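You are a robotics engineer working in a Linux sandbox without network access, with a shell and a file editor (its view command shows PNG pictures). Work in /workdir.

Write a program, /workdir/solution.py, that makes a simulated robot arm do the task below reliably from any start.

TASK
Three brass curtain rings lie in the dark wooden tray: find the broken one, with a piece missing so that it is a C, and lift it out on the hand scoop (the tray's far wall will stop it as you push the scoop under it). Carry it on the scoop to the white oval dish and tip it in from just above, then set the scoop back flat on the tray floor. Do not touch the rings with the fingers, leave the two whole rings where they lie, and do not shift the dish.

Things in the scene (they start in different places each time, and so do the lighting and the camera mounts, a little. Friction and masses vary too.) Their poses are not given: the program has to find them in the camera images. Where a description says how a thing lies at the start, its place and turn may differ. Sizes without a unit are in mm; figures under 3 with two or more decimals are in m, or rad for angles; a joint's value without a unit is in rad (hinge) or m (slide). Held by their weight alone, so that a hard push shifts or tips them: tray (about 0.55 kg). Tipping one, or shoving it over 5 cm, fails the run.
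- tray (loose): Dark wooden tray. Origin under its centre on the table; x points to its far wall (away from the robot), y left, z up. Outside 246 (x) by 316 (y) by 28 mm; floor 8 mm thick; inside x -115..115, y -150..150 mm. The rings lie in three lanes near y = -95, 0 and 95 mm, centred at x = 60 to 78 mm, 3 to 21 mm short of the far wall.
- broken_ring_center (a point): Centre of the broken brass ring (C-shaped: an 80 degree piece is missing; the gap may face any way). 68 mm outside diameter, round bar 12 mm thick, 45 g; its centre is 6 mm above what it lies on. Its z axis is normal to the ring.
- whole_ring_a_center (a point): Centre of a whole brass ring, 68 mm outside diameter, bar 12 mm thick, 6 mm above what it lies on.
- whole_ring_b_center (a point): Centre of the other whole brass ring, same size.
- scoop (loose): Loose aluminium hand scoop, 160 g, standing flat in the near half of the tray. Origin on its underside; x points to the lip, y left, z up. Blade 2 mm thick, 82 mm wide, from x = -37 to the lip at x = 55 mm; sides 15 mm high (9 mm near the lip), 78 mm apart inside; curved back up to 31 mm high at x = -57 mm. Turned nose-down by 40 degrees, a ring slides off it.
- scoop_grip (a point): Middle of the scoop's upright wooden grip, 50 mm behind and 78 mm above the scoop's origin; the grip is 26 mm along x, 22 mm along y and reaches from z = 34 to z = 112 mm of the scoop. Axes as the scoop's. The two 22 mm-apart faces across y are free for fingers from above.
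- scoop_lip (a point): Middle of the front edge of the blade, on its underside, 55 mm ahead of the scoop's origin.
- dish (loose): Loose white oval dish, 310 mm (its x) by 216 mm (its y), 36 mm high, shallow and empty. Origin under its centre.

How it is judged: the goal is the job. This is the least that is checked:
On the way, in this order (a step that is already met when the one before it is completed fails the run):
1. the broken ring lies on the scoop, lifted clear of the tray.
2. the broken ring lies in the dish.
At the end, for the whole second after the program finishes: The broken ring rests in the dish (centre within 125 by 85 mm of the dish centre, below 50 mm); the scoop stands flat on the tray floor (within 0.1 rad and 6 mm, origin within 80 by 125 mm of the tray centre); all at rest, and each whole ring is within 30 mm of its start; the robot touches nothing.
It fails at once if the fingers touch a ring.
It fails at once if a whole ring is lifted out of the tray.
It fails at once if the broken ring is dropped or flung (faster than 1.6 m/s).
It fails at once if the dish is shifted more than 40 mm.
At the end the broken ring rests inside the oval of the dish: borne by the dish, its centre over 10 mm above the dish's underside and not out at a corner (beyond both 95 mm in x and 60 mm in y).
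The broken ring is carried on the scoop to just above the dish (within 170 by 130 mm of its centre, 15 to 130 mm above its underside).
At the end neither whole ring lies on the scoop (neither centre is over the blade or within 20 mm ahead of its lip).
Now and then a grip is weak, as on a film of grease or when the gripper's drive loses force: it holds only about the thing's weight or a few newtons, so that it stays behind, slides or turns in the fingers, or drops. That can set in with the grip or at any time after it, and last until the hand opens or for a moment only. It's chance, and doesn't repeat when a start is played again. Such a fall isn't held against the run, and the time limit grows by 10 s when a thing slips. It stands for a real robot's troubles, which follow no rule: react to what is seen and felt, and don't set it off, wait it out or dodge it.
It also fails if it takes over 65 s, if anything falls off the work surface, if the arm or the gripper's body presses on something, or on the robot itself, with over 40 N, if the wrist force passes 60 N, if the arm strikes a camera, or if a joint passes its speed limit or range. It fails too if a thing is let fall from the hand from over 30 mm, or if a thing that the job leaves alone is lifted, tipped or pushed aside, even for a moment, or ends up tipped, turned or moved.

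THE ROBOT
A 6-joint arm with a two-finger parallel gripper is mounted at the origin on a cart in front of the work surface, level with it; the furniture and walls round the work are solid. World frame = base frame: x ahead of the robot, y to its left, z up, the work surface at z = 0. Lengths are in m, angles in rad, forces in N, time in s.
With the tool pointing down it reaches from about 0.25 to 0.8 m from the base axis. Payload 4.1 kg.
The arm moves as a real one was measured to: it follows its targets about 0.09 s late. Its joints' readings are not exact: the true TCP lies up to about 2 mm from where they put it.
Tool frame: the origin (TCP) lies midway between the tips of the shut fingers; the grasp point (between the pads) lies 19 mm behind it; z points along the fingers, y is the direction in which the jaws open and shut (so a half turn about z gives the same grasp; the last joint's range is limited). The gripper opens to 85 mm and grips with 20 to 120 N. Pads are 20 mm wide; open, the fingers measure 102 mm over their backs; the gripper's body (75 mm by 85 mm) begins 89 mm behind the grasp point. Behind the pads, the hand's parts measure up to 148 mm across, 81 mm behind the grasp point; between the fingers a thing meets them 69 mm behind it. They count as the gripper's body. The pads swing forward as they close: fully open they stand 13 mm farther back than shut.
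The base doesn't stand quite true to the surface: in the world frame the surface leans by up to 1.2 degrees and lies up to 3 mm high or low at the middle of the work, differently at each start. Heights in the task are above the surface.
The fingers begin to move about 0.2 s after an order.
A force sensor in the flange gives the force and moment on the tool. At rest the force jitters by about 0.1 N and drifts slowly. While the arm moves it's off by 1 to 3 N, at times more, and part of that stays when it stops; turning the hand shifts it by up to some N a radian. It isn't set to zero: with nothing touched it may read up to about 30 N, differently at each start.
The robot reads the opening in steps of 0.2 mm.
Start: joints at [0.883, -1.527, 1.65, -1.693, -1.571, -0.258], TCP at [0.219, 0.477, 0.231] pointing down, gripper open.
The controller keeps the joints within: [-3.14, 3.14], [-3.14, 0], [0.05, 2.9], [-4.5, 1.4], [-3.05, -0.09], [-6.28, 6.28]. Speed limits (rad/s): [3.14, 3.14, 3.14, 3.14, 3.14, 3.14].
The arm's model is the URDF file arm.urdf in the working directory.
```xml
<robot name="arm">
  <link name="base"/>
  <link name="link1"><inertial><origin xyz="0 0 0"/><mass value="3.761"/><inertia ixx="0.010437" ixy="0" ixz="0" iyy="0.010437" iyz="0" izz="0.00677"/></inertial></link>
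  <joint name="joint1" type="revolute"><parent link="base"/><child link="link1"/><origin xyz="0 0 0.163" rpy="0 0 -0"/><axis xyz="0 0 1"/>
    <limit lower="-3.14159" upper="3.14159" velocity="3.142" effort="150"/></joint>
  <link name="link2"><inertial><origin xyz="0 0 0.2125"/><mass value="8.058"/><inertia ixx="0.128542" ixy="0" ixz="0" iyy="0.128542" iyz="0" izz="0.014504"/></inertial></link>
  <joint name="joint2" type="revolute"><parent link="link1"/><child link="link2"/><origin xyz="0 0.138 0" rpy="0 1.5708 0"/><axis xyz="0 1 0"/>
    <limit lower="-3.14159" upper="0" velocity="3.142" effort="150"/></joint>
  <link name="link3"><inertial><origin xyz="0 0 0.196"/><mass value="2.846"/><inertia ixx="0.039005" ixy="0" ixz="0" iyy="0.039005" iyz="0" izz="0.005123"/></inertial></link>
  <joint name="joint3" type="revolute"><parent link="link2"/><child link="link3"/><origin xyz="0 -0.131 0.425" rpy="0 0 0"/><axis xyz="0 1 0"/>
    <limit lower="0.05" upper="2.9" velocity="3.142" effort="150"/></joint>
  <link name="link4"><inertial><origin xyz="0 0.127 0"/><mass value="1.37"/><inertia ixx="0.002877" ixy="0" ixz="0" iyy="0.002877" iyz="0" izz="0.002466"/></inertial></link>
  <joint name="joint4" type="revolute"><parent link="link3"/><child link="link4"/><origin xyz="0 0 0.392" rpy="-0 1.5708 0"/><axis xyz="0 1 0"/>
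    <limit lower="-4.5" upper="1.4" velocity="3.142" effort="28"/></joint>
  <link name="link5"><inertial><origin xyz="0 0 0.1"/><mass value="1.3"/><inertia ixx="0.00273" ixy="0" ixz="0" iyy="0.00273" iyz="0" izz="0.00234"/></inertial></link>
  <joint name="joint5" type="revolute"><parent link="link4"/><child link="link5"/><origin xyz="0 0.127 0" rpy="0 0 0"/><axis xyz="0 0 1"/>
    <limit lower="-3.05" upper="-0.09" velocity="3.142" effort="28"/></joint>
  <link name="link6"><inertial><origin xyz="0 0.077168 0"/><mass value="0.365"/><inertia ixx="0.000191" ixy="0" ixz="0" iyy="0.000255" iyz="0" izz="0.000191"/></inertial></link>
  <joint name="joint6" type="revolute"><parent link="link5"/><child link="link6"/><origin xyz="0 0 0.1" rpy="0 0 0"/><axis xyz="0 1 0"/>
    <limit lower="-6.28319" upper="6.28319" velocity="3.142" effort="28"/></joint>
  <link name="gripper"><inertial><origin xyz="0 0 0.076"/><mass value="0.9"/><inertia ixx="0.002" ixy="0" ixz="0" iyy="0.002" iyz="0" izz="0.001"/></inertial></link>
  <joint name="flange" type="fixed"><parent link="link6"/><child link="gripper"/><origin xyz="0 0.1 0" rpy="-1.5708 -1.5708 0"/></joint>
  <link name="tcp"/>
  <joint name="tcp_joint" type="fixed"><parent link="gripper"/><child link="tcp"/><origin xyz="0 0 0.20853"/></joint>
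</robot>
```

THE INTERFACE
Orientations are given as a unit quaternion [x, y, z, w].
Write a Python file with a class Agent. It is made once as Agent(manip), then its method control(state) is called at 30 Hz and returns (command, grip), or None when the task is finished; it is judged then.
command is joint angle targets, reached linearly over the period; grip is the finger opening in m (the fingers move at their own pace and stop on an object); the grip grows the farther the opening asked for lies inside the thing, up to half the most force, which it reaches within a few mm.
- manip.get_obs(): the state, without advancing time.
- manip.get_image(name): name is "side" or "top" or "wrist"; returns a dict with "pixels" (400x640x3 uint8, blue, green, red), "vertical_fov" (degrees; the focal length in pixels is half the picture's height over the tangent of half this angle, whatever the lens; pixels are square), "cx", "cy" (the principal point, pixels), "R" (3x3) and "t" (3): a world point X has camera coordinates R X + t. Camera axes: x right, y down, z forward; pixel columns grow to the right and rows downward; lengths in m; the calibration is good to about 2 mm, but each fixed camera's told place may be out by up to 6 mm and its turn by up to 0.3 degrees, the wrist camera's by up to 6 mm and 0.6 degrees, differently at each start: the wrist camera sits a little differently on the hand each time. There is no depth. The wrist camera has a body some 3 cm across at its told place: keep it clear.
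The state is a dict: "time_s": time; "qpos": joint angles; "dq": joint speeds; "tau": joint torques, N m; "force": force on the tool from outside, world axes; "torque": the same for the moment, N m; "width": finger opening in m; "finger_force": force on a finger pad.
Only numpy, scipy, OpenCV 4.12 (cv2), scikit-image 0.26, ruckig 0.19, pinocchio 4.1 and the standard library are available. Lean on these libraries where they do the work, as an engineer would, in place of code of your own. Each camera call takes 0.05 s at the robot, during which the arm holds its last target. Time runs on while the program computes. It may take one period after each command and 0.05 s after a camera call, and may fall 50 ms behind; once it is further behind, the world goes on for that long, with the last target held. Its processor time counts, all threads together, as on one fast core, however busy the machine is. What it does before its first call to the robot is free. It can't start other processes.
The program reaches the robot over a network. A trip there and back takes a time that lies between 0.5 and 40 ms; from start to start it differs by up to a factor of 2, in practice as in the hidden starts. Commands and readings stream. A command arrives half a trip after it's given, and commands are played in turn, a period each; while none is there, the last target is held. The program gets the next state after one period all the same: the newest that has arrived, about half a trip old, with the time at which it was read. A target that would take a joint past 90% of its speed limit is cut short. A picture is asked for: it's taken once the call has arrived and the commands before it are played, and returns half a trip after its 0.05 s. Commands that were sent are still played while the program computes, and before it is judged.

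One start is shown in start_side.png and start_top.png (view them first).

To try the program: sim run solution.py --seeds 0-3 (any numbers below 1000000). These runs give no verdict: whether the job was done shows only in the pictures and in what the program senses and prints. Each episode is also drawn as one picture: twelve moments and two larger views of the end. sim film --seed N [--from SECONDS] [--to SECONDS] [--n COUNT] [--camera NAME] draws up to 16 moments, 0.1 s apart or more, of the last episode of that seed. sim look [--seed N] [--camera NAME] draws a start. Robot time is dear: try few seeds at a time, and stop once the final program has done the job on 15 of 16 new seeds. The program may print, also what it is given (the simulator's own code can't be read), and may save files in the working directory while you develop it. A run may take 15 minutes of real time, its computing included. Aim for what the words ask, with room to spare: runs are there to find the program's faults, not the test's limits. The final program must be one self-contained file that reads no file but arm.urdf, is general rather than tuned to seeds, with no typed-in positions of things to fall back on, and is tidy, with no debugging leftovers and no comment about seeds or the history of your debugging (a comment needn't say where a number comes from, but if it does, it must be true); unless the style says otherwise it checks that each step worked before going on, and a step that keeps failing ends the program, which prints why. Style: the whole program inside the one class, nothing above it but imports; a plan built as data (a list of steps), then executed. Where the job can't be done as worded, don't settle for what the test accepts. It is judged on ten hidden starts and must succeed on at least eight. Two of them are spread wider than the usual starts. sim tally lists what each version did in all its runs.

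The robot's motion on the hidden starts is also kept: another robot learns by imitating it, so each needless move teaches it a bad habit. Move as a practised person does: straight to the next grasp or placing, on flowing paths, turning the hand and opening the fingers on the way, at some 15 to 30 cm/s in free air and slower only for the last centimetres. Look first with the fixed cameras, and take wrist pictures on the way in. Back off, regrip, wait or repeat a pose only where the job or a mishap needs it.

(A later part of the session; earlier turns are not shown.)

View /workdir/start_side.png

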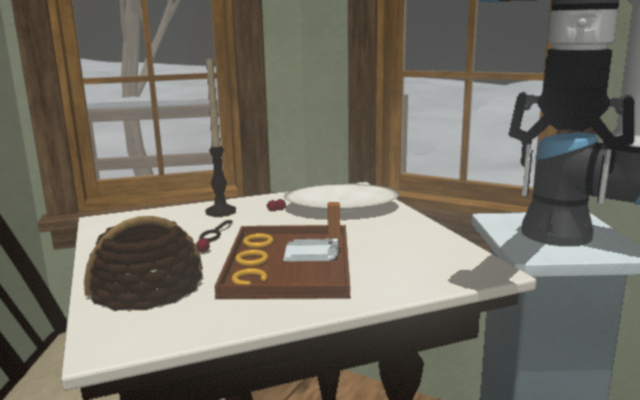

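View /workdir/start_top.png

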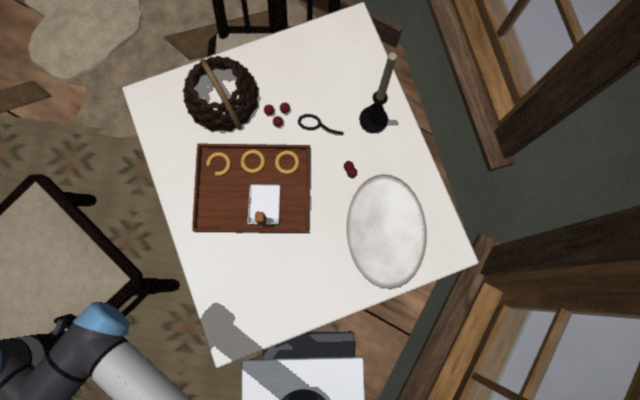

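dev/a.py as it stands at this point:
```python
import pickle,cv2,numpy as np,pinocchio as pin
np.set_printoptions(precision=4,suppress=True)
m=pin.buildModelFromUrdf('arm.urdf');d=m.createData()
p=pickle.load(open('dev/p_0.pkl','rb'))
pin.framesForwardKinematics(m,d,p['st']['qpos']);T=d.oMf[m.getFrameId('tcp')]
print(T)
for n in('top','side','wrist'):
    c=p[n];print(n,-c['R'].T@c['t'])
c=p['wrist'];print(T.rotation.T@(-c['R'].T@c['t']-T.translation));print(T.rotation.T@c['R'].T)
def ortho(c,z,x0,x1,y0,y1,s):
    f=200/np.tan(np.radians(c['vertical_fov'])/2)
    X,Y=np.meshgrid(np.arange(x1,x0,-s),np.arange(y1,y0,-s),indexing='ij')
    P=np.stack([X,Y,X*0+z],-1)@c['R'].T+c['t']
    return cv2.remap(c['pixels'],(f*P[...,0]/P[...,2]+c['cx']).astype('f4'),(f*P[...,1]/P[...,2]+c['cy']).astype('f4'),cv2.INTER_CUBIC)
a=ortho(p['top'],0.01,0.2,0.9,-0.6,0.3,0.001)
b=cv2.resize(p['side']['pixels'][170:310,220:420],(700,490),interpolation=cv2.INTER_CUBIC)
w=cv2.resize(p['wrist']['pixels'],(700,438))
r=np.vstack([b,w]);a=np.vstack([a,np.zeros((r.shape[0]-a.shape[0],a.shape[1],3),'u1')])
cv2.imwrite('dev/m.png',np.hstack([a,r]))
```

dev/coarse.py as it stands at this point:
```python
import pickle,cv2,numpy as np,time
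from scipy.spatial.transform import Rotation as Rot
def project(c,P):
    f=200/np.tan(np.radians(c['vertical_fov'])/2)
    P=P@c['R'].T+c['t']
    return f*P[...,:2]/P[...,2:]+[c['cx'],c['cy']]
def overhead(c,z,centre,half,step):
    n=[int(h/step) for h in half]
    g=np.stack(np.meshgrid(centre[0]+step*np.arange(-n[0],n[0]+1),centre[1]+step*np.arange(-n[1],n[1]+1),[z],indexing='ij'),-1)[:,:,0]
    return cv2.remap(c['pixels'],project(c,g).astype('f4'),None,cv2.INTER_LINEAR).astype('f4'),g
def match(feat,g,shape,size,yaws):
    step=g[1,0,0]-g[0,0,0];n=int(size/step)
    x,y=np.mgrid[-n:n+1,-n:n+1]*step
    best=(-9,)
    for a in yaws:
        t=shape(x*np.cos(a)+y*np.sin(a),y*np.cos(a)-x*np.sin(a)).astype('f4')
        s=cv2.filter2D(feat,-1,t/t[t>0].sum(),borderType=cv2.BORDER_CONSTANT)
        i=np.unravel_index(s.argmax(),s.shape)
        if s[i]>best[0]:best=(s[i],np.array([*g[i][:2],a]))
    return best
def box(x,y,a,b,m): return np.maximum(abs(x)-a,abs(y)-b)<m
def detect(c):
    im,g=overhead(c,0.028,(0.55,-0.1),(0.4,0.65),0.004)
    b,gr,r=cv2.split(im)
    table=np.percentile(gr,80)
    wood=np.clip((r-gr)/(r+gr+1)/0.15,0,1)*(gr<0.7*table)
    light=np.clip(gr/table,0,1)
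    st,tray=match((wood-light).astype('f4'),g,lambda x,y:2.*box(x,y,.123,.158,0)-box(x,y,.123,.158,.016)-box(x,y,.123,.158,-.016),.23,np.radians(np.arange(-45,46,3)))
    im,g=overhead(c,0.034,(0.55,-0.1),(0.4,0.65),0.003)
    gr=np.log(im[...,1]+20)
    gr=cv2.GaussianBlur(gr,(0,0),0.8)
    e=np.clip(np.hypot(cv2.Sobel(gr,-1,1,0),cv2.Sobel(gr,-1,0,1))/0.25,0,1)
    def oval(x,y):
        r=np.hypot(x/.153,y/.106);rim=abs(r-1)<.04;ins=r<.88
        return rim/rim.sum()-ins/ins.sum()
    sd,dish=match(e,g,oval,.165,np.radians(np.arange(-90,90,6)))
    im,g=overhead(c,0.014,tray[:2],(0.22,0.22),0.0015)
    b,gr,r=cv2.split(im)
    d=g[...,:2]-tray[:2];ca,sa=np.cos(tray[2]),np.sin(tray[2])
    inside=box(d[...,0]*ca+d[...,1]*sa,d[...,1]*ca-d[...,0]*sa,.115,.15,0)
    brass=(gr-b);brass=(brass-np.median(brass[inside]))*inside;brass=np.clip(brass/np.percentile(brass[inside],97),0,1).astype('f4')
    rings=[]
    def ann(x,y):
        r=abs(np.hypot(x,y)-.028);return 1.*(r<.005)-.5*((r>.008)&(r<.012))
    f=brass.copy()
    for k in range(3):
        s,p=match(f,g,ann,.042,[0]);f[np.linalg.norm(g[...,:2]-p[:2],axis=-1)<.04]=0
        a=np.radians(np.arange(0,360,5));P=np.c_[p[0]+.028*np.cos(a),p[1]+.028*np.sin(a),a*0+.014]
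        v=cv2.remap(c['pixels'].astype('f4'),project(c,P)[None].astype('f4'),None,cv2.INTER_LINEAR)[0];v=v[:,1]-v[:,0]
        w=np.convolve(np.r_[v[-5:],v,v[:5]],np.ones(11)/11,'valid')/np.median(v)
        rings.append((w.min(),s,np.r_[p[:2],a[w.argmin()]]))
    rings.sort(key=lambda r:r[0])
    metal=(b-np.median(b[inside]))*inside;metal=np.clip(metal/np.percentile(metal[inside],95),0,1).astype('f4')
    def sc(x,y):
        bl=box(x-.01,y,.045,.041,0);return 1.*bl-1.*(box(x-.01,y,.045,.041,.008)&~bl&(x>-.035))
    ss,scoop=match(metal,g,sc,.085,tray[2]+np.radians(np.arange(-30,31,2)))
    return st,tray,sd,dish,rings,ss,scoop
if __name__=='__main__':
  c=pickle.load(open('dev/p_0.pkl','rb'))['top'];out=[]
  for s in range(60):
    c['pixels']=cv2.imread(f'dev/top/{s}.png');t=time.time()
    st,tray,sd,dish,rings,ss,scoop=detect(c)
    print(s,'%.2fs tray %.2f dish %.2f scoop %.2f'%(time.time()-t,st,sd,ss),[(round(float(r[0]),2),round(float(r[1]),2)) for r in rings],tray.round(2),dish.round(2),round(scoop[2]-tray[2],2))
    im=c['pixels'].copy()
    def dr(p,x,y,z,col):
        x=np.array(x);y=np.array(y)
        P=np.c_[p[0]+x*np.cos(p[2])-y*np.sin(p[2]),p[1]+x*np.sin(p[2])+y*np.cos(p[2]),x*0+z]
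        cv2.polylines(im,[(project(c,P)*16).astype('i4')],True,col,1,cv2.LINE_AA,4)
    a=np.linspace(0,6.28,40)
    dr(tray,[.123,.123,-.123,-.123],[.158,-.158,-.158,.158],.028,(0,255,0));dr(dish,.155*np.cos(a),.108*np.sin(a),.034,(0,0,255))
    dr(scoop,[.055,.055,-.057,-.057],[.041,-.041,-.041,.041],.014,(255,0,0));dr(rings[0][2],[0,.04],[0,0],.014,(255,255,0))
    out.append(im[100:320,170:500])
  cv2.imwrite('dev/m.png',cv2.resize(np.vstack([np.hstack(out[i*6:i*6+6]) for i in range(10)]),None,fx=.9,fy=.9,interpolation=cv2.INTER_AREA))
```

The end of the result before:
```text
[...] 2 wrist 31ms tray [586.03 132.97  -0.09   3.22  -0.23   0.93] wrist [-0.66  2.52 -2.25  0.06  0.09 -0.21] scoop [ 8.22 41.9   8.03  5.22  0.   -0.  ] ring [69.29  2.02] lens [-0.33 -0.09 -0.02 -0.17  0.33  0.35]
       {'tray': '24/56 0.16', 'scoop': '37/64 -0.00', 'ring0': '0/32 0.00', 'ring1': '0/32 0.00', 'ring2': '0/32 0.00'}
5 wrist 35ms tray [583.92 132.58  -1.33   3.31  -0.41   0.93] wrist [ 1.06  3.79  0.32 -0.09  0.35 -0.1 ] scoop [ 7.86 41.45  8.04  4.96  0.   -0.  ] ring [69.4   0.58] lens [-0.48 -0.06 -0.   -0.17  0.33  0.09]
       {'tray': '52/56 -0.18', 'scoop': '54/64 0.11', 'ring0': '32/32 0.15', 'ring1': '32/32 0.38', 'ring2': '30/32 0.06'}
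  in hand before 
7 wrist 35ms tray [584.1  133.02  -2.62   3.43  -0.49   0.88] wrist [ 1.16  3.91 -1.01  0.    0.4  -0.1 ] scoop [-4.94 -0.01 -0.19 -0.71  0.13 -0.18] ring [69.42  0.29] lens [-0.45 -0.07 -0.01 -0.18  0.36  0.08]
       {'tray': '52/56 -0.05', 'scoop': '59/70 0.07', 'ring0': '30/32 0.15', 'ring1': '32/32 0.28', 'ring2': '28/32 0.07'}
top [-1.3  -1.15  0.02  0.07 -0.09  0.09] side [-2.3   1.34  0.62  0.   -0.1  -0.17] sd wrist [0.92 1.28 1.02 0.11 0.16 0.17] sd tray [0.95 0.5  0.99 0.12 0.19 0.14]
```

```bash
cd /workdir; cat > solution.py <<'E'
import collections
import itertools

import cv2
import numpy as np
import pinocchio as pin


class Agent:
    """Scoops the broken ring out of the tray, tips it into the dish and puts the scoop back.

    A pose is (x, y, z, yaw, pitch, roll); positive pitch is nose-down. The scoop's frame has its origin
    at the lip, and the hand is steered by the frame in which an ideally grasped scoop would lie.
    Steps are generators that yield once per control period and raise Mishap when their check fails.
    """

    class Mishap(Exception):
        """A step did not work."""

    RATE = 30
    TRIES = 3

    FLOOR = 0.008
    FAR_WALL = 0.115
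    TRAY_BOX = ((-0.123, 0.123), (-0.158, 0.158), (0.0, 0.028))
    GRIP_BOX = ((-0.118, -0.092), (-0.011, 0.011), (0.034, 0.112))
    GRASP_POINT = np.array([-0.105, 0.0, 0.078])
    BLADE_HALF_WIDTH = 0.041
    RING_RADIUS = 0.028
    BAR_RADIUS = 0.006

    LEAN = np.radians(20)  # the hand leans back on the grip, so that it stays near upright when tipping
    PUSH_PITCH = np.radians(4)
    CARRY_PITCH = np.radians(-8)
    TIP_PITCH = np.radians(46)
    CARRY_HEIGHT = 0.07
    OPEN = 0.055
    SHUT = 0.010

    # Rows of the scene estimate: three camera errors, the tray in the world, the scoop (on the tray or in
    # the hand), the rings on the tray, and each camera's radial distortion and edge bias.
    ROWS = ("top", "side", "wrist", "tray", "scoop", "broken", "whole_a", "whole_b", "lens")
    RINGS = ("broken", "whole_a", "whole_b")
    FLAT = (0.01, 0.01, 1e-4, 0.1, 1e-4, 1e-4)

    def __init__(self, manip):
        self.manip = manip
        self.model = pin.buildModelFromUrdf("arm.urdf")
        self.data = self.model.createData()
        self.tcp = self.model.getFrameId("tcp")
        axes = pin.rpy.rpyToMatrix(np.pi, -self.LEAN, 0.0)
        self.tcp_in_hand = pin.SE3(axes, self.GRASP_POINT + 0.019 * axes[:, 2])

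        self.scene = np.zeros((len(self.ROWS), 6))
        self.covariance = np.eye(self.scene.size)
        self.assume("top", 0, [0.003] * 6)
        self.assume("side", 0, [0.003] * 6)
        self.assume("wrist", 0, [0.003] * 3 + [0.006] * 3)
        self.assume("lens", 0, [0.05, 0.02, 0.01, 0.3, 0.3, 0.3])
        self.dish = self.mount = None
        self.holding = False
        self.ring_place = "tray"

        self.state = self.joints = self.pose = None
        self.path = np.zeros((0, 6))
        self.forces = collections.deque(maxlen=15)
        self.opening = self.OPEN
        self.failures = collections.Counter()
        self.program = self.execute()

    def control(self, state):
        self.state = state
        self.forces.append(state["force"])
        if self.joints is None:
            self.joints = np.array(state["qpos"])
            self.pose = self.vector(self.hand_at(self.joints))
        if next(self.program, "finished") == "finished":
            return None
        if len(self.path):
            self.pose, self.path = self.pose + self.path[0], self.path[1:]
        self.joints = self.solve_joints(self.pose)
        return self.joints, self.opening

    # ---------------------------------------------------------------- plan

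    def build_plan(self):
        """The steps still needed, given where the ring and the scoop are."""
        if self.dish is None:
            return [self.survey]
        plan = [] if self.holding else [self.grasp]
        if self.ring_place == "tray":
            plan += [self.line_up, self.push]
        if self.ring_place != "dish":
            plan += [self.lift, self.carry, self.tip]
        return plan + [self.bring_back, self.release]

    def execute(self):
        plan = self.build_plan()
        while plan:
            step = plan.pop(0)
            self.tag = step.__name__
            try:
                yield from step()
            except self.Mishap as why:
                print(f"{step.__name__}: {why}")
                yield from self.brake()
                return
            if not plan and step != self.release:
                plan = self.build_plan()
        print("Done: the broken ring is in the dish and the scoop is back in the tray.")

    def require(self, condition, complaint):
        if not condition:
            raise self.Mishap(complaint)

    # ---------------------------------------------------------------- steps

    def survey(self):
        top, side, wrist = (self.picture(name) for name in ("top", "side", "wrist"))
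        self.find_tray(top)
        self.find_rings(top)
        self.find_scoop(top)
        self.fuse(top, ("tray", "scoop") + self.RINGS)
        self.fuse(side, ("tray", "scoop"))
        self.fuse(wrist, ("tray", "scoop") + self.RINGS)
        self.find_dish(top)
        yield

    def grasp(self):
        self.opening = self.OPEN
        yield from self.move(self.frame("scoop") * self.se3(z=0.10), lead=0.5)
        yield from self.move(self.frame("scoop"), speed=0.11, lead=0.8)
        seen = self.fuse(self.picture("wrist"), ("tray", "scoop") + self.RINGS)
        self.require(seen["scoop"] > 0.3, "the scoop is not where it was expected")
        yield from self.move(self.frame("scoop"), lead=0.1)
        self.opening = self.SHUT
        yield from self.wait(1.0, until=lambda: self.state["width"] < 0.023)
        yield from self.wait(0.07)
        self.require(0.017 < self.state["width"] < 0.024, "the fingers did not close on the grip")
        wrist = self.picture("wrist")
        in_hand = self.vector(wrist["hand"].actInv(self.frame("scoop"))) * [1, 0, 1, 0, 1, 0]
        self.assume("scoop", in_hand, [0.002, 0.0003, 0.0005, 0.004, 0.003, 0.004])
        self.holding = True
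        seen = self.fuse(wrist, ("tray", "scoop") + self.RINGS)
        self.require(seen["scoop"] > 0.3, "the scoop does not sit properly in the hand")

    def line_up(self):
        """Set the lip on the tray floor just behind the broken ring."""
        x = min(self.row(name)[0] for name in self.RINGS) - 0.046
        y = self.lane()
        yield from self.steer(self.scoop_goal() * self.se3(z=0.008), lead=0.25)
        yield from self.steer(self.on_floor(x, y, 0.008, self.PUSH_PITCH), speed=0.2, lead=0.25)
        yield from self.steer(self.on_floor(x, y, 0.002, self.PUSH_PITCH))
        yield from self.touch_down()
        self.check_grip(self.picture("wrist"))

    def push(self):
        """Slide the lip along the floor, under the ring and almost to the far wall."""
        lip = self.frame("tray").actInv(self.scoop_goal()).translation
        end = self.frame("tray") * self.se3(self.FAR_WALL - 0.005, self.lane(), lip[2], pitch=self.PUSH_PITCH)
        yield from self.steer(end, speed=0.08)
        wrist = self.picture("wrist")
        self.check_grip(wrist)
        self.require(self.ring_on_scoop(wrist), "the ring did not ride up on the blade")
        self.ring_place = "scoop"

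    def lift(self):
        lip = self.frame("tray").actInv(self.scoop_goal()).translation
        clear = self.frame("tray") * self.se3(lip[0] - 0.015, lip[1], self.CARRY_HEIGHT, pitch=self.CARRY_PITCH)
        yield from self.steer(clear, speed=0.13, lead=0.3)
        wrist = self.picture("wrist")
        self.check_grip(wrist)
        self.require(self.ring_on_scoop(wrist), "the ring did not come up with the scoop")

    def carry(self):
        yield from self.steer(self.over_dish(-0.03, self.CARRY_HEIGHT, self.CARRY_PITCH), speed=0.25, lead=0.45)
        yield from self.steer(self.over_dish(-0.025, 0.036, np.radians(14)), lead=0.25)
        wrist = self.picture("wrist")
        self.check_grip(wrist)
        self.require(self.ring_on_scoop(wrist), "the ring left the scoop on the way")

    def tip(self):
        yield from self.steer(self.over_dish(-0.03, 0.030, self.TIP_PITCH))
        yield from self.wait(0.15)
        wrist = self.picture("wrist")
        self.require(not self.ring_on_scoop(wrist), "the ring did not slide off")
        self.require(self.ring_in_dish(wrist), "the ring is not seen in the dish")
        self.ring_place = "dish"
        self.check_grip(wrist)

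    def bring_back(self):
        yield from self.steer(self.over_dish(-0.06, self.CARRY_HEIGHT, np.radians(20)), lead=0.55)
        x = min(self.row(name)[0] for name in self.RINGS[1:]) - 0.05
        y = np.clip(self.frame("tray").actInv(self.dish).translation[1], -0.06, 0.06)
        yield from self.steer(self.on_floor(x, y, self.CARRY_HEIGHT - self.FLOOR), lead=0.35)
        yield from self.steer(self.on_floor(x, y, 0.002), speed=0.12)
        yield from self.touch_down()
        self.check_grip(self.picture("wrist"))

    def release(self):
        resting = self.vector(self.frame("tray").actInv(self.scoop_goal()))
        self.holding = False
        self.opening = self.OPEN
        self.assume("scoop", [*resting[:2], self.FLOOR, resting[3], 0, 0], self.FLAT)
        yield from self.wait(1.0, until=lambda: self.state["width"] > 0.032)
        yield from self.move(self.se3(z=0.08) * self.se3(*self.pose), speed=0.18)
        seen = self.fuse(self.picture("wrist"), ("tray", "scoop"))
        self.require(seen["scoop"] > 0.3, "the scoop does not stand in the tray")
        self.require(self.ring_in_dish(self.picture("top")), "the ring is not seen in the dish")

    # ---------------------------------------------------------------- places

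    def lane(self):
        return np.clip(self.row("broken")[1], -0.105, 0.105)

    def on_floor(self, x, y, height, pitch=0.0):
        return self.frame("tray") * self.se3(x, y, self.FLOOR + height, pitch=pitch)

    def over_dish(self, ahead, height, pitch):
        """A scoop pose that points away from the robot, its lip `ahead` of the dish's centre."""
        x, y, z = self.dish.translation
        return self.se3(x, y, z, np.arctan2(y, x)) * self.se3(ahead, 0, height, pitch=pitch)

    def scoop_goal(self):
        """Where the held scoop will be once the queued motion has been played."""
        return self.se3(*(self.pose + self.path.sum(0))) * self.se3(*self.row("scoop"))

    # ---------------------------------------------------------------- motion

    @staticmethod
    def se3(x=0.0, y=0.0, z=0.0, yaw=0.0, pitch=0.0, roll=0.0):
        return pin.SE3(pin.rpy.rpyToMatrix(roll, pitch, yaw), np.array([x, y, z], float))

    @staticmethod
    def vector(frame):
        return np.r_[frame.translation, pin.rpy.matrixToRpy(frame.rotation)[::-1]]

    def hand_at(self, joints):
        pin.framesForwardKinematics(self.model, self.data, joints)
        return self.data.oMf[self.tcp] * self.tcp_in_hand.inverse()

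    def solve_joints(self, pose):
        target, joints = self.se3(*pose) * self.tcp_in_hand, self.joints
        for _ in range(3):
            error = pin.log6((self.hand_at(joints) * self.tcp_in_hand).actInv(target)).vector
            jacobian = pin.computeFrameJacobian(self.model, self.data, joints, self.tcp)
            joints = joints + jacobian.T @ np.linalg.solve(jacobian @ jacobian.T + 1e-5 * np.eye(6), error)
        return np.clip(joints, self.model.lowerPositionLimit + 0.02, self.model.upperPositionLimit - 0.02)

    def move(self, goal, speed=0.28, lead=0.0):
        """Add a smooth stroke to the queued motion; return `lead` seconds early, to blend into the next."""
        delta = self.vector(goal) - self.pose - self.path.sum(0)
        cruise = max(np.linalg.norm(delta[:3]) / speed, np.linalg.norm(delta[3:]) / 0.9)
        ramp = np.clip(0.6 * np.sqrt(cruise), 0.18, 0.6)
        window = np.hanning(round(ramp * self.RATE) + 2)[1:-1]
        profile = np.convolve(np.ones(round(max(cruise, ramp) * self.RATE)), window)
        path = np.zeros((max(len(profile), len(self.path)), 6))
        path[:len(self.path)] = self.path
        path[:len(profile)] += np.outer(profile / profile.sum(), delta)
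        self.path = path
        while len(self.path) > lead * self.RATE:
            yield
            self.feel()

    def steer(self, scoop_pose, **how):
        """Move the hand so that the held scoop comes to this pose."""
        yield from self.move(scoop_pose * self.se3(*self.row("scoop")).inverse(), **how)

    def brake(self):
        self.path = np.outer(np.linspace(1, 0, 7)[1:-1], self.path[0]) if len(self.path) else self.path
        yield from self.wait(0.3)

    def wait(self, seconds, until=lambda: False):
        for _ in range(round(seconds * self.RATE)):
            if until():
                return
            yield

    def touch_down(self):
        """Creep down until the floor is felt; the arm's lag leaves a light preload."""
        free = np.median(np.array(self.forces)[-5:, 2])
        for _ in range(self.RATE):
            self.pose[2] -= 0.0002
            yield
            if self.state["force"][2] - free > 1.3 and self.forces[-2][2] - free > 0.6:
                self.pose[2] += 0.0002
                return
        raise self.Mishap("the tray floor was not felt")

    def feel(self):
        self.require(np.linalg.norm(self.forces[-1] - np.median(self.forces, axis=0)) < 15, "bumped into something")
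        if self.holding:
            self.require(self.state["width"] > 0.015, "the scoop fell out of the hand")

    # ---------------------------------------------------------------- scene estimate

    def row(self, name):
        return self.scene[self.ROWS.index(name)]

    def assume(self, name, value, spread):
        """Start one row of the estimate afresh."""
        index = self.ROWS.index(name)
        block = slice(6 * index, 6 * index + 6)
        self.scene[index] = value
        self.covariance[block] = self.covariance[:, block] = 0
        self.covariance[block, block] = np.diag(np.square(spread))

    def loosen(self, name, spread):
        cells = 6 * self.ROWS.index(name) + np.arange(6)
        self.covariance[cells, cells] += np.square(spread)

    def frame(self, body, picture=None):
        """A body's estimated pose in the world; the held scoop's at the moment of `picture`."""
        own = self.se3(*self.row(body))
        if body == "tray":
            return own
        return (picture["hand"] if body == "scoop" and self.holding else self.frame("tray")) * own

    def picture(self, name):
        picture = dict(self.manip.get_image(name), name=name)
        picture["told"] = pin.SE3(np.array(picture["R"]), np.array(picture["t"]))
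        picture["focal"] = picture["pixels"].shape[0] / 2 / np.tan(np.radians(picture["vertical_fov"]) / 2)
        picture["smooth"] = cv2.GaussianBlur(picture["pixels"], (3, 3), 0).astype(np.float32)
        picture["hand"] = self.hand_at(self.state["qpos"])
        if name == "wrist":
            if self.mount is None:
                self.mount = picture["told"] * picture["hand"]
            picture["hand"] = picture["told"].actInv(self.mount)
            self.loosen("wrist", [0.0003] * 3 + [0.0007] * 3)
        return picture

    def to_camera(self, picture, frame):
        return self.se3(*self.row(picture["name"])) * picture["told"] * frame

    def project(self, picture, frame, points):
        """Pixel positions of points given in `frame`, and the pixels per metre there."""
        view = self.to_camera(picture, frame)
        points = points @ view.rotation.T + view.translation
        depth = np.maximum(points[..., 2:], 0.01)
        rays = points[..., :2] / depth
        distortion = self.row("lens")[self.ROWS.index(picture["name"])]
        rays = rays * (1 + distortion * np.minimum((rays ** 2).sum(-1, keepdims=True), 2))
        return picture["focal"] * rays + [picture["cx"], picture["cy"]], picture["focal"] / depth

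    @staticmethod
    def sample(image, pixels):
        return cv2.remap(image, pixels.astype(np.float32), None, cv2.INTER_LINEAR, borderMode=cv2.BORDER_REPLICATE)

    @staticmethod
    def redness(colours):
        return np.log((colours[..., 2] + 8) / (colours[..., 1] + 8))

    @staticmethod
    def yellowness(colours):
        return colours[..., 1] - colours[..., 0]

    def outline(self, picture, body):
        """Edge samples of a body as rows of: point, tangent, outward offset, sign of the colour step."""
        frame = self.frame(body, picture)
        if body in self.RINGS:
            angles = np.linspace(1, 2 * np.pi - 1, 16) if body == "broken" else np.arange(16) * np.pi / 8
            radial = np.c_[np.cos(angles), np.sin(angles), 0 * angles]
            circle = np.c_[self.RING_RADIUS * radial, np.cross(radial, [0, 0, 1])]
            return np.vstack([np.c_[circle, np.tile([side * self.BAR_RADIUS, side], (16, 1))] for side in (1, -1)])

        def line(start, end, sign, count, margin):
            along = np.subtract(end, start)
            points = start + np.linspace(margin, 1 - margin, count)[:, None] * along
            return np.c_[points, np.tile([*along / np.linalg.norm(along), 0, sign], (count, 1))]

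        box, shortest, count, margin = (self.TRAY_BOX, 40, 14, 0.08) if body == "tray" else (self.GRIP_BOX, 12, 6, 0.25)
        corners = np.array(list(itertools.product(*box)))
        pixels = self.project(picture, frame, corners)[0]
        hull = cv2.convexHull(pixels.astype(np.float32), returnPoints=False)[:, 0]
        lines = [line(corners[a], corners[b], 1, count, margin) for a, b in zip(hull, np.roll(hull, -1))
                 if np.linalg.norm(pixels[a] - pixels[b]) > shortest]
        if body == "scoop" and picture["name"] != "side":
            eye, half = self.to_camera(picture, frame).inverse().translation, self.BLADE_HALF_WIDTH
            lip, right, left = 0.002 * (eye[0] < 0), 0.015 * (eye[1] > -half), 0.015 * (eye[1] < half)
            lines += [line((0, half, lip), (0, -half, lip), -1, 14, 0.09),
                      line((-0.02, -half, right), (-0.085, -half, right), -1, 10, 0),
                      line((-0.085, half, left), (-0.02, half, left), -1, 10, 0)]
        return np.vstack(lines) if lines else np.zeros((0, 8))

    def measure_edges(self, picture, body, reach):
        """Search across the predicted outline for its colour step, up to `reach` pixels either way."""
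        edges, frame = self.outline(picture, body), self.frame(body, picture)
        pixels, scale = self.project(picture, frame, edges[:, :3])
        tangents = self.project(picture, frame, edges[:, :3] + 1e-3 * edges[:, 3:6])[0] - pixels
        normals = tangents[:, ::-1] * [1, -1] / (np.linalg.norm(tangents, axis=1, keepdims=True) + 1e-9)
        pixels = pixels + normals * edges[:, 6:7] * scale
        shifts = np.arange(-reach - 2, reach + 2.1, 0.5)
        colours = self.sample(picture["smooth"], pixels[:, None] + shifts[:, None] * normals[:, None])
        cue = self.yellowness(colours) / 150 if body in self.RINGS else self.redness(colours)
        step = (cue[:, :-8] - cue[:, 8:]) * edges[:, 7:]
        slope = colours[:, 2:-6] + colours[:, 3:-5] - colours[:, 5:-3] - colours[:, 6:-2]
        score = np.linalg.norm(slope, axis=2) * np.clip(step / 0.15, 0, 1) ** 2
        rows, best = np.arange(len(edges)), score.argmax(1)
        peak = np.clip(best, 1, score.shape[1] - 2)
        before, at, after = (score[rows, peak + k] for k in (-1, 0, 1))
        offsets = shifts[peak + 4] + 0.25 * (before - after) / np.minimum(before - 2 * at + after, -1e-6)
        inside = ((pixels > 3) & (pixels < np.array(picture["pixels"].shape[1::-1]) - 4)).all(1)
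        found = inside & (best == peak) & (step[rows, peak] > 0.08) & (at > 15)
        return edges[:, :3], normals, offsets, np.sign(slope[rows, peak].sum(1)), found

    def fuse(self, picture, bodies, reaches=(8, 4, 2.5)):
        """Robust iterated Kalman update from the bodies' edges; returns the share of each outline that fits."""
        prior, information = self.scene.copy(), np.linalg.inv(self.covariance)
        camera, lens = self.ROWS.index(picture["name"]), self.ROWS.index("lens")
        seen = {}
        for reach in reaches:
            jacobians, residuals = [], []
            for body in bodies:
                points, normals, offsets, brighter, found = self.measure_edges(picture, body, reach)
                offsets = offsets - brighter * self.scene[lens, 3 + camera]
                seen[body] = np.mean(found & (abs(offsets) < 1.5))
                base = self.project(picture, self.frame(body, picture), points)[0]
                jacobian = np.zeros((len(points), *self.scene.shape))
                rows = {camera, self.ROWS.index("tray"), self.ROWS.index(body)}
                for cell in [*itertools.product(rows, range(6)), (lens, camera)]:
                    self.scene[cell] += 1e-5
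                    moved = self.project(picture, self.frame(body, picture), points)[0]
                    self.scene[cell] -= 1e-5
                    jacobian[:, cell[0], cell[1]] = ((moved - base) * normals).sum(1) / 1e-5
                jacobian[:, lens, 3 + camera] = brighter
                jacobians.append(jacobian.reshape(len(points), -1)[found])
                residuals.append(offsets[found])
            jacobian, residual = np.vstack(jacobians), np.concatenate(residuals)
            change = np.zeros(self.scene.size)
            for tolerance in (reach, reach / 2, 1.0, 0.7):
                weighted = jacobian.T / (1 + ((residual - jacobian @ change) / tolerance) ** 2)
                normal = information + weighted @ jacobian
                change = np.linalg.solve(normal, weighted @ residual + information @ (prior - self.scene).ravel())
            self.scene += change.reshape(self.scene.shape)
        self.covariance = np.linalg.inv(normal)
        return seen

    def check_grip(self, wrist):
        """The grip's front edge must still lie where it lay when the scoop was grasped."""
        points, normals, offsets, _, found = self.measure_edges(wrist, "scoop", 6)
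        front = (points[:, 2] > 0.03) & (normals[:, 1] < -0.8)
        print('grip', np.round(offsets[front], 1), found[front] * 1)
        self.require(np.mean((found & (abs(offsets) < 2.5))[front]) >= 0.4, "the scoop slipped in the fingers")

    # ---------------------------------------------------------------- finding things

    def rectify(self, picture, frame, half_x, half_y, cell):
        """The picture laid out on the frame's xy plane, and the xy of each of its cells."""
        nx, ny = round(half_x / cell), round(half_y / cell)
        grid = np.moveaxis(np.mgrid[-nx:nx + 1, -ny:ny + 1, 0:1][..., 0], 0, -1) * cell
        return self.sample(picture["smooth"], self.project(picture, frame, grid)[0]), grid[..., :2]

    @staticmethod
    def match(cue, grid, template, radius, yaws=(0.0,), allowed=True):
        """Best score and (x, y, yaw) of template(x, y) over a rectified cue."""
        cell = grid[1, 0, 0] - grid[0, 0, 0]
        n = int(radius / cell)
        x, y = np.mgrid[-n:n + 1, -n:n + 1] * cell
        results = []
        for yaw in yaws:
            kernel = template(x * np.cos(yaw) + y * np.sin(yaw), y * np.cos(yaw) - x * np.sin(yaw))
            kernel = np.where(kernel > 0, 1 / np.sum(kernel > 0), kernel / np.sum(kernel < 0))
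            scores = cv2.filter2D(cue.astype(np.float32), -1, kernel, borderType=cv2.BORDER_CONSTANT)
            scores = np.where(allowed, scores, -1)
            best = np.unravel_index(scores.argmax(), scores.shape)
            results.append((scores[best], (*grid[best], yaw)))
        return max(results)

    @staticmethod
    def beyond_box(x, y, half_x, half_y):
        return np.maximum(abs(x) - half_x, abs(y) - half_y)

    def workspace(self, picture, height, cell):
        """The picture rectified over all that the arm can reach in front of it."""
        colours, grid = self.rectify(picture, self.se3(0.55, 0, height), 0.42, 0.72, cell)
        return colours, grid + [0.55, 0]

    def find_tray(self, top):
        def template(x, y):
            out = self.beyond_box(x, y, self.TRAY_BOX[0][1], self.TRAY_BOX[1][1])
            return -np.sign(out) * (abs(out) < 0.018)

        colours, grid = self.workspace(top, self.TRAY_BOX[2][1], 0.006)
        light = np.minimum(colours[..., 1] / np.percentile(colours[..., 1], 85), 1)
        wood = np.clip(self.redness(colours) / 0.3, 0, 1) * (light < 0.7)
        score, (x, y, yaw) = self.match(wood - light, grid, template, 0.23, np.radians(np.arange(-45, 46, 3)))
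        self.assume("tray", [x, y, 0, yaw, 0, 0], [0.02, 0.02, 0.002, 0.1, 0.012, 0.012])
        self.require(score > 0.6 and self.fuse(top, ("tray",), (5, 3))["tray"] > 0.5, "the tray is not seen")
        self.loosen("tray", [0.005, 0.005, 0, 0.02, 0, 0])

    def find_dish(self, top):
        def template(x, y):
            radius = np.hypot(x / 0.153, y / 0.106)
            return 1.0 * (abs(radius - 1) < 0.04) - (radius < 0.88)

        colours, grid = self.workspace(top, 0.034, 0.004)
        shade = np.log(colours[..., 1] + 20)
        edges = np.minimum(np.hypot(cv2.Sobel(shade, -1, 1, 0), cv2.Sobel(shade, -1, 0, 1)) / 0.3, 1)
        score, (x, y, yaw) = self.match(edges, grid, template, 0.165, np.radians(np.arange(-90, 90, 10)))
        self.require(score > 0.3, "the dish is not seen")
        tray = self.frame("tray")
        self.dish = self.se3(x, y, -tray.actInv(np.array([x, y, 0.0]))[2], yaw)

    def find_scoop(self, picture):
        def template(x, y):
            out = self.beyond_box(x + 0.045, y, 0.045, self.BLADE_HALF_WIDTH)
            return 1.0 * (out < 0) - ((out >= 0) & (out < 0.008) & (x > -0.09))

        colours, grid = self.rectify(picture, self.on_floor(0, 0, 0.004), 0.115, 0.15, 0.002)
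        blue = colours[..., 0] - np.median(colours[..., 0])
        metal = np.clip(blue / max(np.percentile(blue, 95), 20), 0, 1)
        score, (x, y, yaw) = self.match(metal, grid, template, 0.105, np.radians(np.arange(-40, 41, 2.5)))
        self.require(score > 0.5, "the scoop is not seen in the tray")
        self.assume("scoop", [x, y, self.FLOOR, yaw, 0, 0], self.FLAT)

    def spot_ring(self, picture, frame, half_x, half_y, avoid=()):
        """The best ring centred within the given half sizes on the frame's xy plane: score, x, y."""
        def template(x, y):
            off_bar = abs(np.hypot(x, y) - self.RING_RADIUS)
            return 1.0 * (off_bar < 0.004) - ((off_bar > 0.008) & (off_bar < 0.012))

        colours, grid = self.rectify(picture, frame, half_x + 0.042, half_y + 0.042, 0.002)
        yellow = self.yellowness(colours)
        brass = np.clip((yellow - np.median(yellow)) / 40, 0, 1)
        allowed = self.beyond_box(grid[..., 0], grid[..., 1], half_x, half_y) <= 0
        for centre in avoid:
            allowed &= np.linalg.norm(grid - centre, axis=-1) > 0.04
        score, (x, y, _) = self.match(brass, grid, template, 0.042, allowed=allowed)
        return score, x, y

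    def find_gap(self, picture, frame):
        """How much brass is left on the barest stretch of a ring at this frame, and that stretch's bearing."""
        angles = np.radians(np.arange(0, 360, 5))
        circle = self.RING_RADIUS * np.c_[np.cos(angles), np.sin(angles), 0 * angles]
        yellow = self.yellowness(self.sample(picture["smooth"], self.project(picture, frame, circle[None])[0]))[0]
        stretches = np.mean([np.roll(yellow, k) for k in range(-5, 6)], axis=0) / np.median(yellow)
        return stretches.min(), angles[stretches.argmin()]

    def find_rings(self, top):
        rings = []
        for _ in self.RINGS:
            score, x, y = self.spot_ring(top, self.on_floor(0, 0, self.BAR_RADIUS), 0.09, 0.125,
                                         avoid=[ring[1] for ring in rings])
            self.require(score > 0.25, "fewer than three rings are seen")
            brass, gap = self.find_gap(top, self.on_floor(x, y, self.BAR_RADIUS))
            rings.append((brass, (x, y), gap))
        rings.sort()
        self.require(rings[1][0] - rings[0][0] > 0.2, "the broken ring cannot be told from the whole ones")
        for name, (_, centre, gap) in zip(self.RINGS, rings):
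            self.assume(name, [*centre, self.FLOOR + self.BAR_RADIUS, gap, 0, 0], [0.01, 0.01] + [1e-4] * 4)

    def ring_on_scoop(self, wrist):
        blade = self.frame("scoop", wrist) * self.se3(-0.042, 0, 0.002 + self.BAR_RADIUS)
        r = self.spot_ring(wrist, blade, 0.03, 0.012); print('on scoop', np.round(r, 3))
        return r[0] > 0.3

    def ring_in_dish(self, picture):
        r = self.spot_ring(picture, self.dish * self.se3(z=0.016), 0.12, 0.08); print('in dish', np.round(r, 3))
        return r[0] > 0.25
E
cat > dev/wrap.py <<'E'
import pickle,time,os,numpy as np
_ns={};exec(open('solution.py').read(),_ns);Base=_ns['Agent']
np.set_printoptions(precision=2,suppress=True,linewidth=200)
U=np.array([1e3]*3+[57.3]*3)
class Agent(Base):
    def __init__(s,m):
        s.log=[];s.pics=[];s.tag='';super().__init__(m)
    def build_plan(s,*a):
        return super().build_plan(*a)
    def picture(s,n):
        p=super().picture(n);q={k:v for k,v in p.items() if k!='smooth'}
        q.update(tag=s.tag,st=s.state,scene=s.scene.copy(),cov=s.covariance.copy(),holding=s.holding,dish=s.dish);s.pics.append(q);return p
    def fuse(s,p,b,*a):
        r=super().fuse(p,b,*a)
        if s.tag!='survey':print(' %.1f fuse'%s.state['time_s'],s.tag,p['name'],{k:round(float(v),2) for k,v in r.items()},'scoop',s.row('scoop')*U,'tray',s.row('tray')*U)
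        return r
    def hook(s,st,r): return r
    def control(s,st):
        r=super().control(st)
        s.log.append(dict(st,cmd=s.pose.copy(),act=s.vector(s.hand_at(st['qpos'])),tag=s.tag,q=s.joints))
        if r is None:
            f='dev/runs/r_%.0f_%.0f_%d.pkl'%(*s.pics[0]['t'][1:]*1e4%1000,int(time.time())%100000);pickle.dump((s.log,s.pics),open(f,'wb'));print(f)
            return r
        return s.hook(st,r)
E
mkdir -p dev/runs; cat > dev/offline.py <<'E'
import pickle,cv2,numpy as np,time,sys,glob
sys.path.insert(0,'.')
from solution import Agent
np.set_printoptions(precision=3,suppress=True,linewidth=200)
P=pickle.load(open('dev/p_0.pkl','rb'))
class M:
    def get_image(s,n):return dict(P[n])
m=M();sc=[]
om=Agent.match
def mm(*a,**k):
    r=om(*a,**k);sc.append(r[0]);return r
Agent.match=staticmethod(mm)
for s in range(60):
    P['top']['pixels']=cv2.imread(f'dev/top/{s}.png');a=Agent(m);a.state=P['st'];t=time.time();sc.clear()
    top=a.picture('top');a.find_tray(top);a.find_rings(top);a.find_scoop(top);r=a.fuse(top,('tray','scoop')+a.RINGS);a.find_dish(top)
    print(s,'%.2f'%(time.time()-t),np.array(sc),np.array(list(r.values())),a.vector(a.dish)[[0,1,3]],a.row('scoop')[[0,1,3]],a.row('broken')[:2])
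E
python dev/offline.py
```

```text
0 0.41 [1.465 0.865 0.861 0.734 0.788 0.724] [1. 1. 1. 1. 1.] [ 0.43  -0.236  0.   ] [ 0.01  -0.038 -0.091] [0.07  0.102]
1 0.36 [1.57  0.841 0.837 0.716 0.777 0.769] [1. 1. 1. 1. 1.] [ 0.622 -0.336  0.349] [ 0.012  0.03  -0.066] [ 0.078 -0.096]
2 0.38 [1.361 0.888 0.884 0.754 0.748 0.779] [1. 1. 1. 1. 1.] [ 0.462 -0.368  0.175] [0.008 0.042 0.075] [0.068 0.002]
3 0.38 [1.312 0.846 0.838 0.709 0.778 0.729] [1.    0.853 1.    1.    1.   ] [ 0.554 -0.36   0.175] [ 0.01   0.03  -0.111] [ 0.068 -0.094]
4 0.38 [1.442 0.839 0.826 0.709 0.792 0.881] [1. 1. 1. 1. 1.] [ 0.53  -0.248  0.   ] [ 0.012 -0.026 -0.094] [0.078 0.001]
5 0.36 [1.198 0.835 0.825 0.698 0.791 0.882] [1.    0.941 1.    1.    1.   ] [ 0.502 -0.236  0.175] [0.009 0.033 0.009] [0.061 0.099]
6 0.38 [1.073 0.867 0.834 0.726 0.806 0.906] [1. 1. 1. 1. 1.] [ 0.518 -0.336  0.   ] [0.009 0.065 0.025] [0.074 0.092]
7 0.39 [1.528 0.881 0.877 0.741 0.79  0.88 ] [1. 1. 1. 1. 1.] [ 0.522 -0.324 -0.175] [ 0.011  0.086 -0.065] [ 0.066 -0.096]
8 0.39 [1.37  0.881 0.87  0.727 0.772 0.88 ] [1.    0.971 1.    1.    1.   ] [ 0.458 -0.256  0.   ] [0.01  0.024 0.08 ] [0.063 0.096]
9 0.39 [1.288 0.894 0.87  0.763 0.778 0.909] [1. 1. 1. 1. 1.] [ 0.402 -0.304  0.   ] [ 0.011 -0.052 -0.08 ] [0.079 0.002]
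10 0.39 [1.105 0.851 0.838 0.709 0.781 0.714] [1. 1. 1. 1. 1.] [ 0.51  -0.208  0.   ] [0.008 0.077 0.058] [0.068 0.098]
11 0.35 [1.38  0.881 0.869 0.737 0.769 0.71 ] [1. 1. 1. 1. 1.] [ 0.39  -0.28  -0.175] [ 0.011  0.007 -0.064] [ 0.074 -0.095]
12 0.40 [1.192 0.867 0.863 0.737 0.796 0.897] [1. 1. 1. 1. 1.] [ 0.382 -0.276  0.175] [0.008 0.035 0.032] [ 0.077 -0.093]
13 0.41 [1.261 0.874 0.867 0.722 0.789 0.736] [1.    0.971 1.    1.    1.   ] [ 0.534 -0.264  0.   ] [ 0.012  0.067 -0.051] [ 0.064 -0.094]
14 0.36 [1.44  0.846 0.837 0.727 0.735 0.788] [1. 1. 1. 1. 1.] [ 0.442 -0.372 -0.175] [ 0.011 -0.032  0.081] [0.069 0.096]
15 0.37 [1.276 0.869 0.841 0.749 0.79  0.928] [1.    0.853 1.    1.    1.   ] [ 0.518 -0.36   0.   ] [ 0.011  0.044 -0.038] [0.064 0.096]
16 0.38 [1.24  0.856 0.844 0.727 0.786 0.902] [1. 1. 1. 1. 1.] [ 0.55  -0.288 -0.349] [ 0.009 -0.014  0.085] [ 0.073 -0.004]
17 0.39 [1.35  0.848 0.845 0.708 0.783 0.733] [1. 1. 1. 1. 1.] [ 0.526 -0.264  0.175] [ 0.012 -0.093 -0.071] [ 0.065 -0.091]
18 0.37 [1.207 0.859 0.854 0.713 0.787 0.701] [1. 1. 1. 1. 1.] [ 0.458 -0.26  -0.349] [ 0.009 -0.082  0.045] [0.072 0.092]
19 0.36 [1.021 0.863 0.86  0.717 0.801 0.745] [1.    0.882 1.    1.    1.   ] [ 0.382 -0.16   0.   ] [ 0.01   0.022 -0.096] [0.067 0.001]
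20 0.40 [1.376 0.873 0.845 0.718 0.739 0.565] [1. 1. 1. 1. 1.] [ 0.526 -0.236  0.   ] [ 0.007 -0.032 -0.008] [0.071 0.093]
21 0.37 [0.994 0.878 0.864 0.751 0.816 0.823] [1. 1. 1. 1. 1.] [ 0.426 -0.272 -0.175] [ 0.009  0.081 -0.017] [ 0.079 -0.098]
22 0.40 [1.247 0.839 0.831 0.72  0.781 0.896] [1.    0.853 1.    1.    1.   ] [ 0.398 -0.212  0.   ] [ 0.009  0.073 -0.062] [0.061 0.096]
23 0.38 [1.319 0.849 0.833 0.696 0.717 0.658] [1. 1. 1. 1. 1.] [ 0.45  -0.328  0.   ] [ 0.009 -0.009 -0.024] [0.069 0.098]
24 0.37 [1.416 0.913 0.873 0.757 0.805 0.917] [1. 1. 1. 1. 1.] [ 0.566 -0.324  0.   ] [ 0.01  -0.02   0.037] [0.072 0.001]
25 0.37 [1.023 0.881 0.842 0.728 0.765 0.617] [1. 1. 1. 1. 1.] [ 0.406 -0.128 -0.349] [ 0.01  -0.04  -0.023] [0.063 0.094]
26 0.39 [1.159 0.862 0.843 0.712 0.778 0.796] [1. 1. 1. 1. 1.] [ 0.39  -0.3   -0.698] [ 0.01   0.024 -0.009] [0.064 0.095]
27 0.39 [1.293 0.884 0.879 0.743 0.807 0.769] [1.    0.971 1.    1.    1.   ] [ 0.454 -0.224  0.349] [0.01  0.053 0.026] [0.079 0.001]
28 0.39 [1.387 0.863 0.852 0.724 0.79  0.875] [1. 1. 1. 1. 1.] [ 0.43  -0.32   0.175] [ 0.012 -0.088 -0.025] [ 0.078 -0.098]
29 0.39 [1.348 0.866 0.863 0.735 0.795 0.756] [1. 1. 1. 1. 1.] [ 0.418 -0.348 -0.175] [ 0.008  0.081 -0.038] [ 0.078 -0.092]
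30 0.37 [1.243 0.853 0.842 0.7   0.79  0.737] [1. 1. 1. 1. 1.] [ 0.434 -0.368  0.   ] [ 0.011 -0.005 -0.076] [ 0.075 -0.   ]
31 0.38 [1.34  0.885 0.885 0.737 0.787 0.859] [1. 1. 1. 1. 1.] [ 0.51  -0.236  0.   ] [ 0.011 -0.051 -0.091] [0.076 0.   ]
32 0.39 [1.336 0.882 0.873 0.733 0.802 0.933] [1. 1. 1. 1. 1.] [ 0.43  -0.356 -0.349] [ 0.009 -0.082  0.023] [0.076 0.095]
33 0.41 [1.261 0.853 0.839 0.719 0.8   0.881] [1. 1. 1. 1. 1.] [ 0.446 -0.308 -0.349] [ 0.01  -0.017 -0.088] [ 0.064 -0.097]
34 0.38 [1.131 0.877 0.858 0.719 0.799 0.89 ] [1. 1. 1. 1. 1.] [ 0.49  -0.24  -0.349] [ 0.009 -0.025 -0.085] [0.071 0.1  ]
35 0.38 [1.01  0.852 0.836 0.709 0.777 0.777] [1. 1. 1. 1. 1.] [ 0.566 -0.328  0.175] [0.01  0.017 0.035] [ 0.062 -0.002]
36 0.39 [1.233 0.874 0.862 0.752 0.799 0.925] [1. 1. 1. 1. 1.] [ 0.43 -0.36  0.  ] [ 0.011 -0.037  0.084] [ 0.074 -0.091]
37 0.39 [1.361 0.817 0.796 0.658 0.804 0.87 ] [1. 1. 1. 1. 1.] [ 0.402 -0.3    0.175] [ 0.011 -0.077  0.006] [0.064 0.094]
38 0.38 [1.312 0.895 0.872 0.71  0.799 0.879] [1. 1. 1. 1. 1.] [ 0.446 -0.288 -0.524] [ 0.011 -0.047  0.02 ] [ 0.078 -0.001]
39 0.37 [1.303 0.829 0.826 0.725 0.768 0.896] [1.    0.824 1.    1.    1.   ] [ 0.554 -0.316  0.349] [0.01  0.058 0.065] [0.077 0.097]
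40 0.39 [1.234 0.848 0.845 0.719 0.795 0.805] [1.    0.971 1.    1.    1.   ] [ 0.434 -0.332 -0.349] [ 0.011  0.053 -0.074] [0.071 0.099]
41 0.42 [1.097 0.787 0.773 0.493 0.747 0.715] [0.911 1.    1.    1.    1.   ] [ 0.602 -0.296 -0.175] [ 0.01  -0.062  0.013] [ 0.066 -0.096]
42 0.39 [1.049 0.88  0.852 0.726 0.79  0.861] [1. 1. 1. 1. 1.] [ 0.422 -0.244 -0.175] [0.011 0.033 0.072] [ 0.064 -0.096]
43 0.37 [1.347 0.868 0.861 0.73  0.782 0.878] [1. 1. 1. 1. 1.] [ 0.566 -0.3    0.   ] [ 0.009 -0.076 -0.019] [ 0.062 -0.095]
44 0.40 [1.336 0.861 0.85  0.708 0.762 0.698] [1. 1. 1. 1. 1.] [ 0.598 -0.308 -0.175] [ 0.011 -0.    -0.064] [ 0.079 -0.093]
45 0.39 [1.32  0.872 0.848 0.704 0.774 0.59 ] [1. 1. 1. 1. 1.] [ 0.562 -0.28   0.   ] [ 0.011  0.02  -0.089] [0.072 0.004]
46 0.39 [1.432 0.875 0.866 0.743 0.772 0.862] [1. 1. 1. 1. 1.] [ 0.486 -0.308 -0.175] [ 0.009 -0.022 -0.05 ] [ 0.078 -0.004]
47 0.38 [1.464 0.844 0.837 0.732 0.77  0.848] [1.    0.912 1.    1.    1.   ] [ 0.438 -0.312 -0.175] [0.011 0.076 0.011] [ 0.079 -0.   ]
48 0.37 [1.265 0.86  0.856 0.732 0.811 0.794] [1. 1. 1. 1. 1.] [ 0.494 -0.372  0.175] [ 0.01  -0.027  0.073] [0.074 0.001]
49 0.40 [1.153 0.853 0.851 0.689 0.769 0.822] [1. 1. 1. 1. 1.] [ 0.45  -0.372  0.175] [ 0.011 -0.083 -0.009] [0.07  0.092]
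50 0.40 [1.367 0.846 0.836 0.717 0.774 0.714] [1. 1. 1. 1. 1.] [ 0.442 -0.296 -0.175] [ 0.009  0.019 -0.023] [ 0.068 -0.094]
51 0.35 [1.466 0.864 0.862 0.733 0.745 0.897] [0.982 0.882 1.    1.    1.   ] [ 0.394 -0.196 -0.175] [0.012 0.017 0.019] [ 0.063 -0.092]
52 0.38 [1.323 0.843 0.84  0.71  0.745 0.602] [1. 1. 1. 1. 1.] [ 0.462 -0.332 -0.349] [ 0.009  0.049 -0.008] [0.069 0.004]
53 0.38 [1.316 0.857 0.854 0.7   0.777 0.755] [1. 1. 1. 1. 1.] [ 0.534 -0.332  0.524] [ 0.011 -0.077 -0.026] [0.064 0.001]
54 0.38 [0.957 0.882 0.859 0.707 0.772 0.852] [1. 1. 1. 1. 1.] [ 0.45  -0.296 -0.175] [ 0.011 -0.051  0.033] [ 0.062 -0.001]
55 0.38 [1.46  0.864 0.863 0.736 0.771 0.786] [1.    0.882 1.    1.    1.   ] [ 0.53  -0.26  -0.175] [ 0.012  0.088 -0.021] [ 0.064 -0.097]
56 0.38 [1.309 0.864 0.854 0.72  0.771 0.699] [1. 1. 1. 1. 1.] [ 0.494 -0.324  0.175] [ 0.008 -0.042 -0.028] [0.072 0.093]
57 0.37 [1.305 0.851 0.85  0.709 0.79  0.845] [1.    0.853 1.    1.    1.   ] [ 0.39 -0.22  0.  ] [0.009 0.031 0.049] [0.07  0.095]
58 0.38 [1.09  0.833 0.829 0.672 0.805 0.715] [1. 1. 1. 1. 1.] [ 0.442 -0.16  -0.349] [ 0.011 -0.01   0.   ] [0.07  0.098]
59 0.37 [1.181 0.853 0.794 0.733 0.806 0.868] [1. 1. 1. 1. 1.] [ 0.55  -0.288 -0.175] [ 0.01  -0.051 -0.019] [0.064 0.094]
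```

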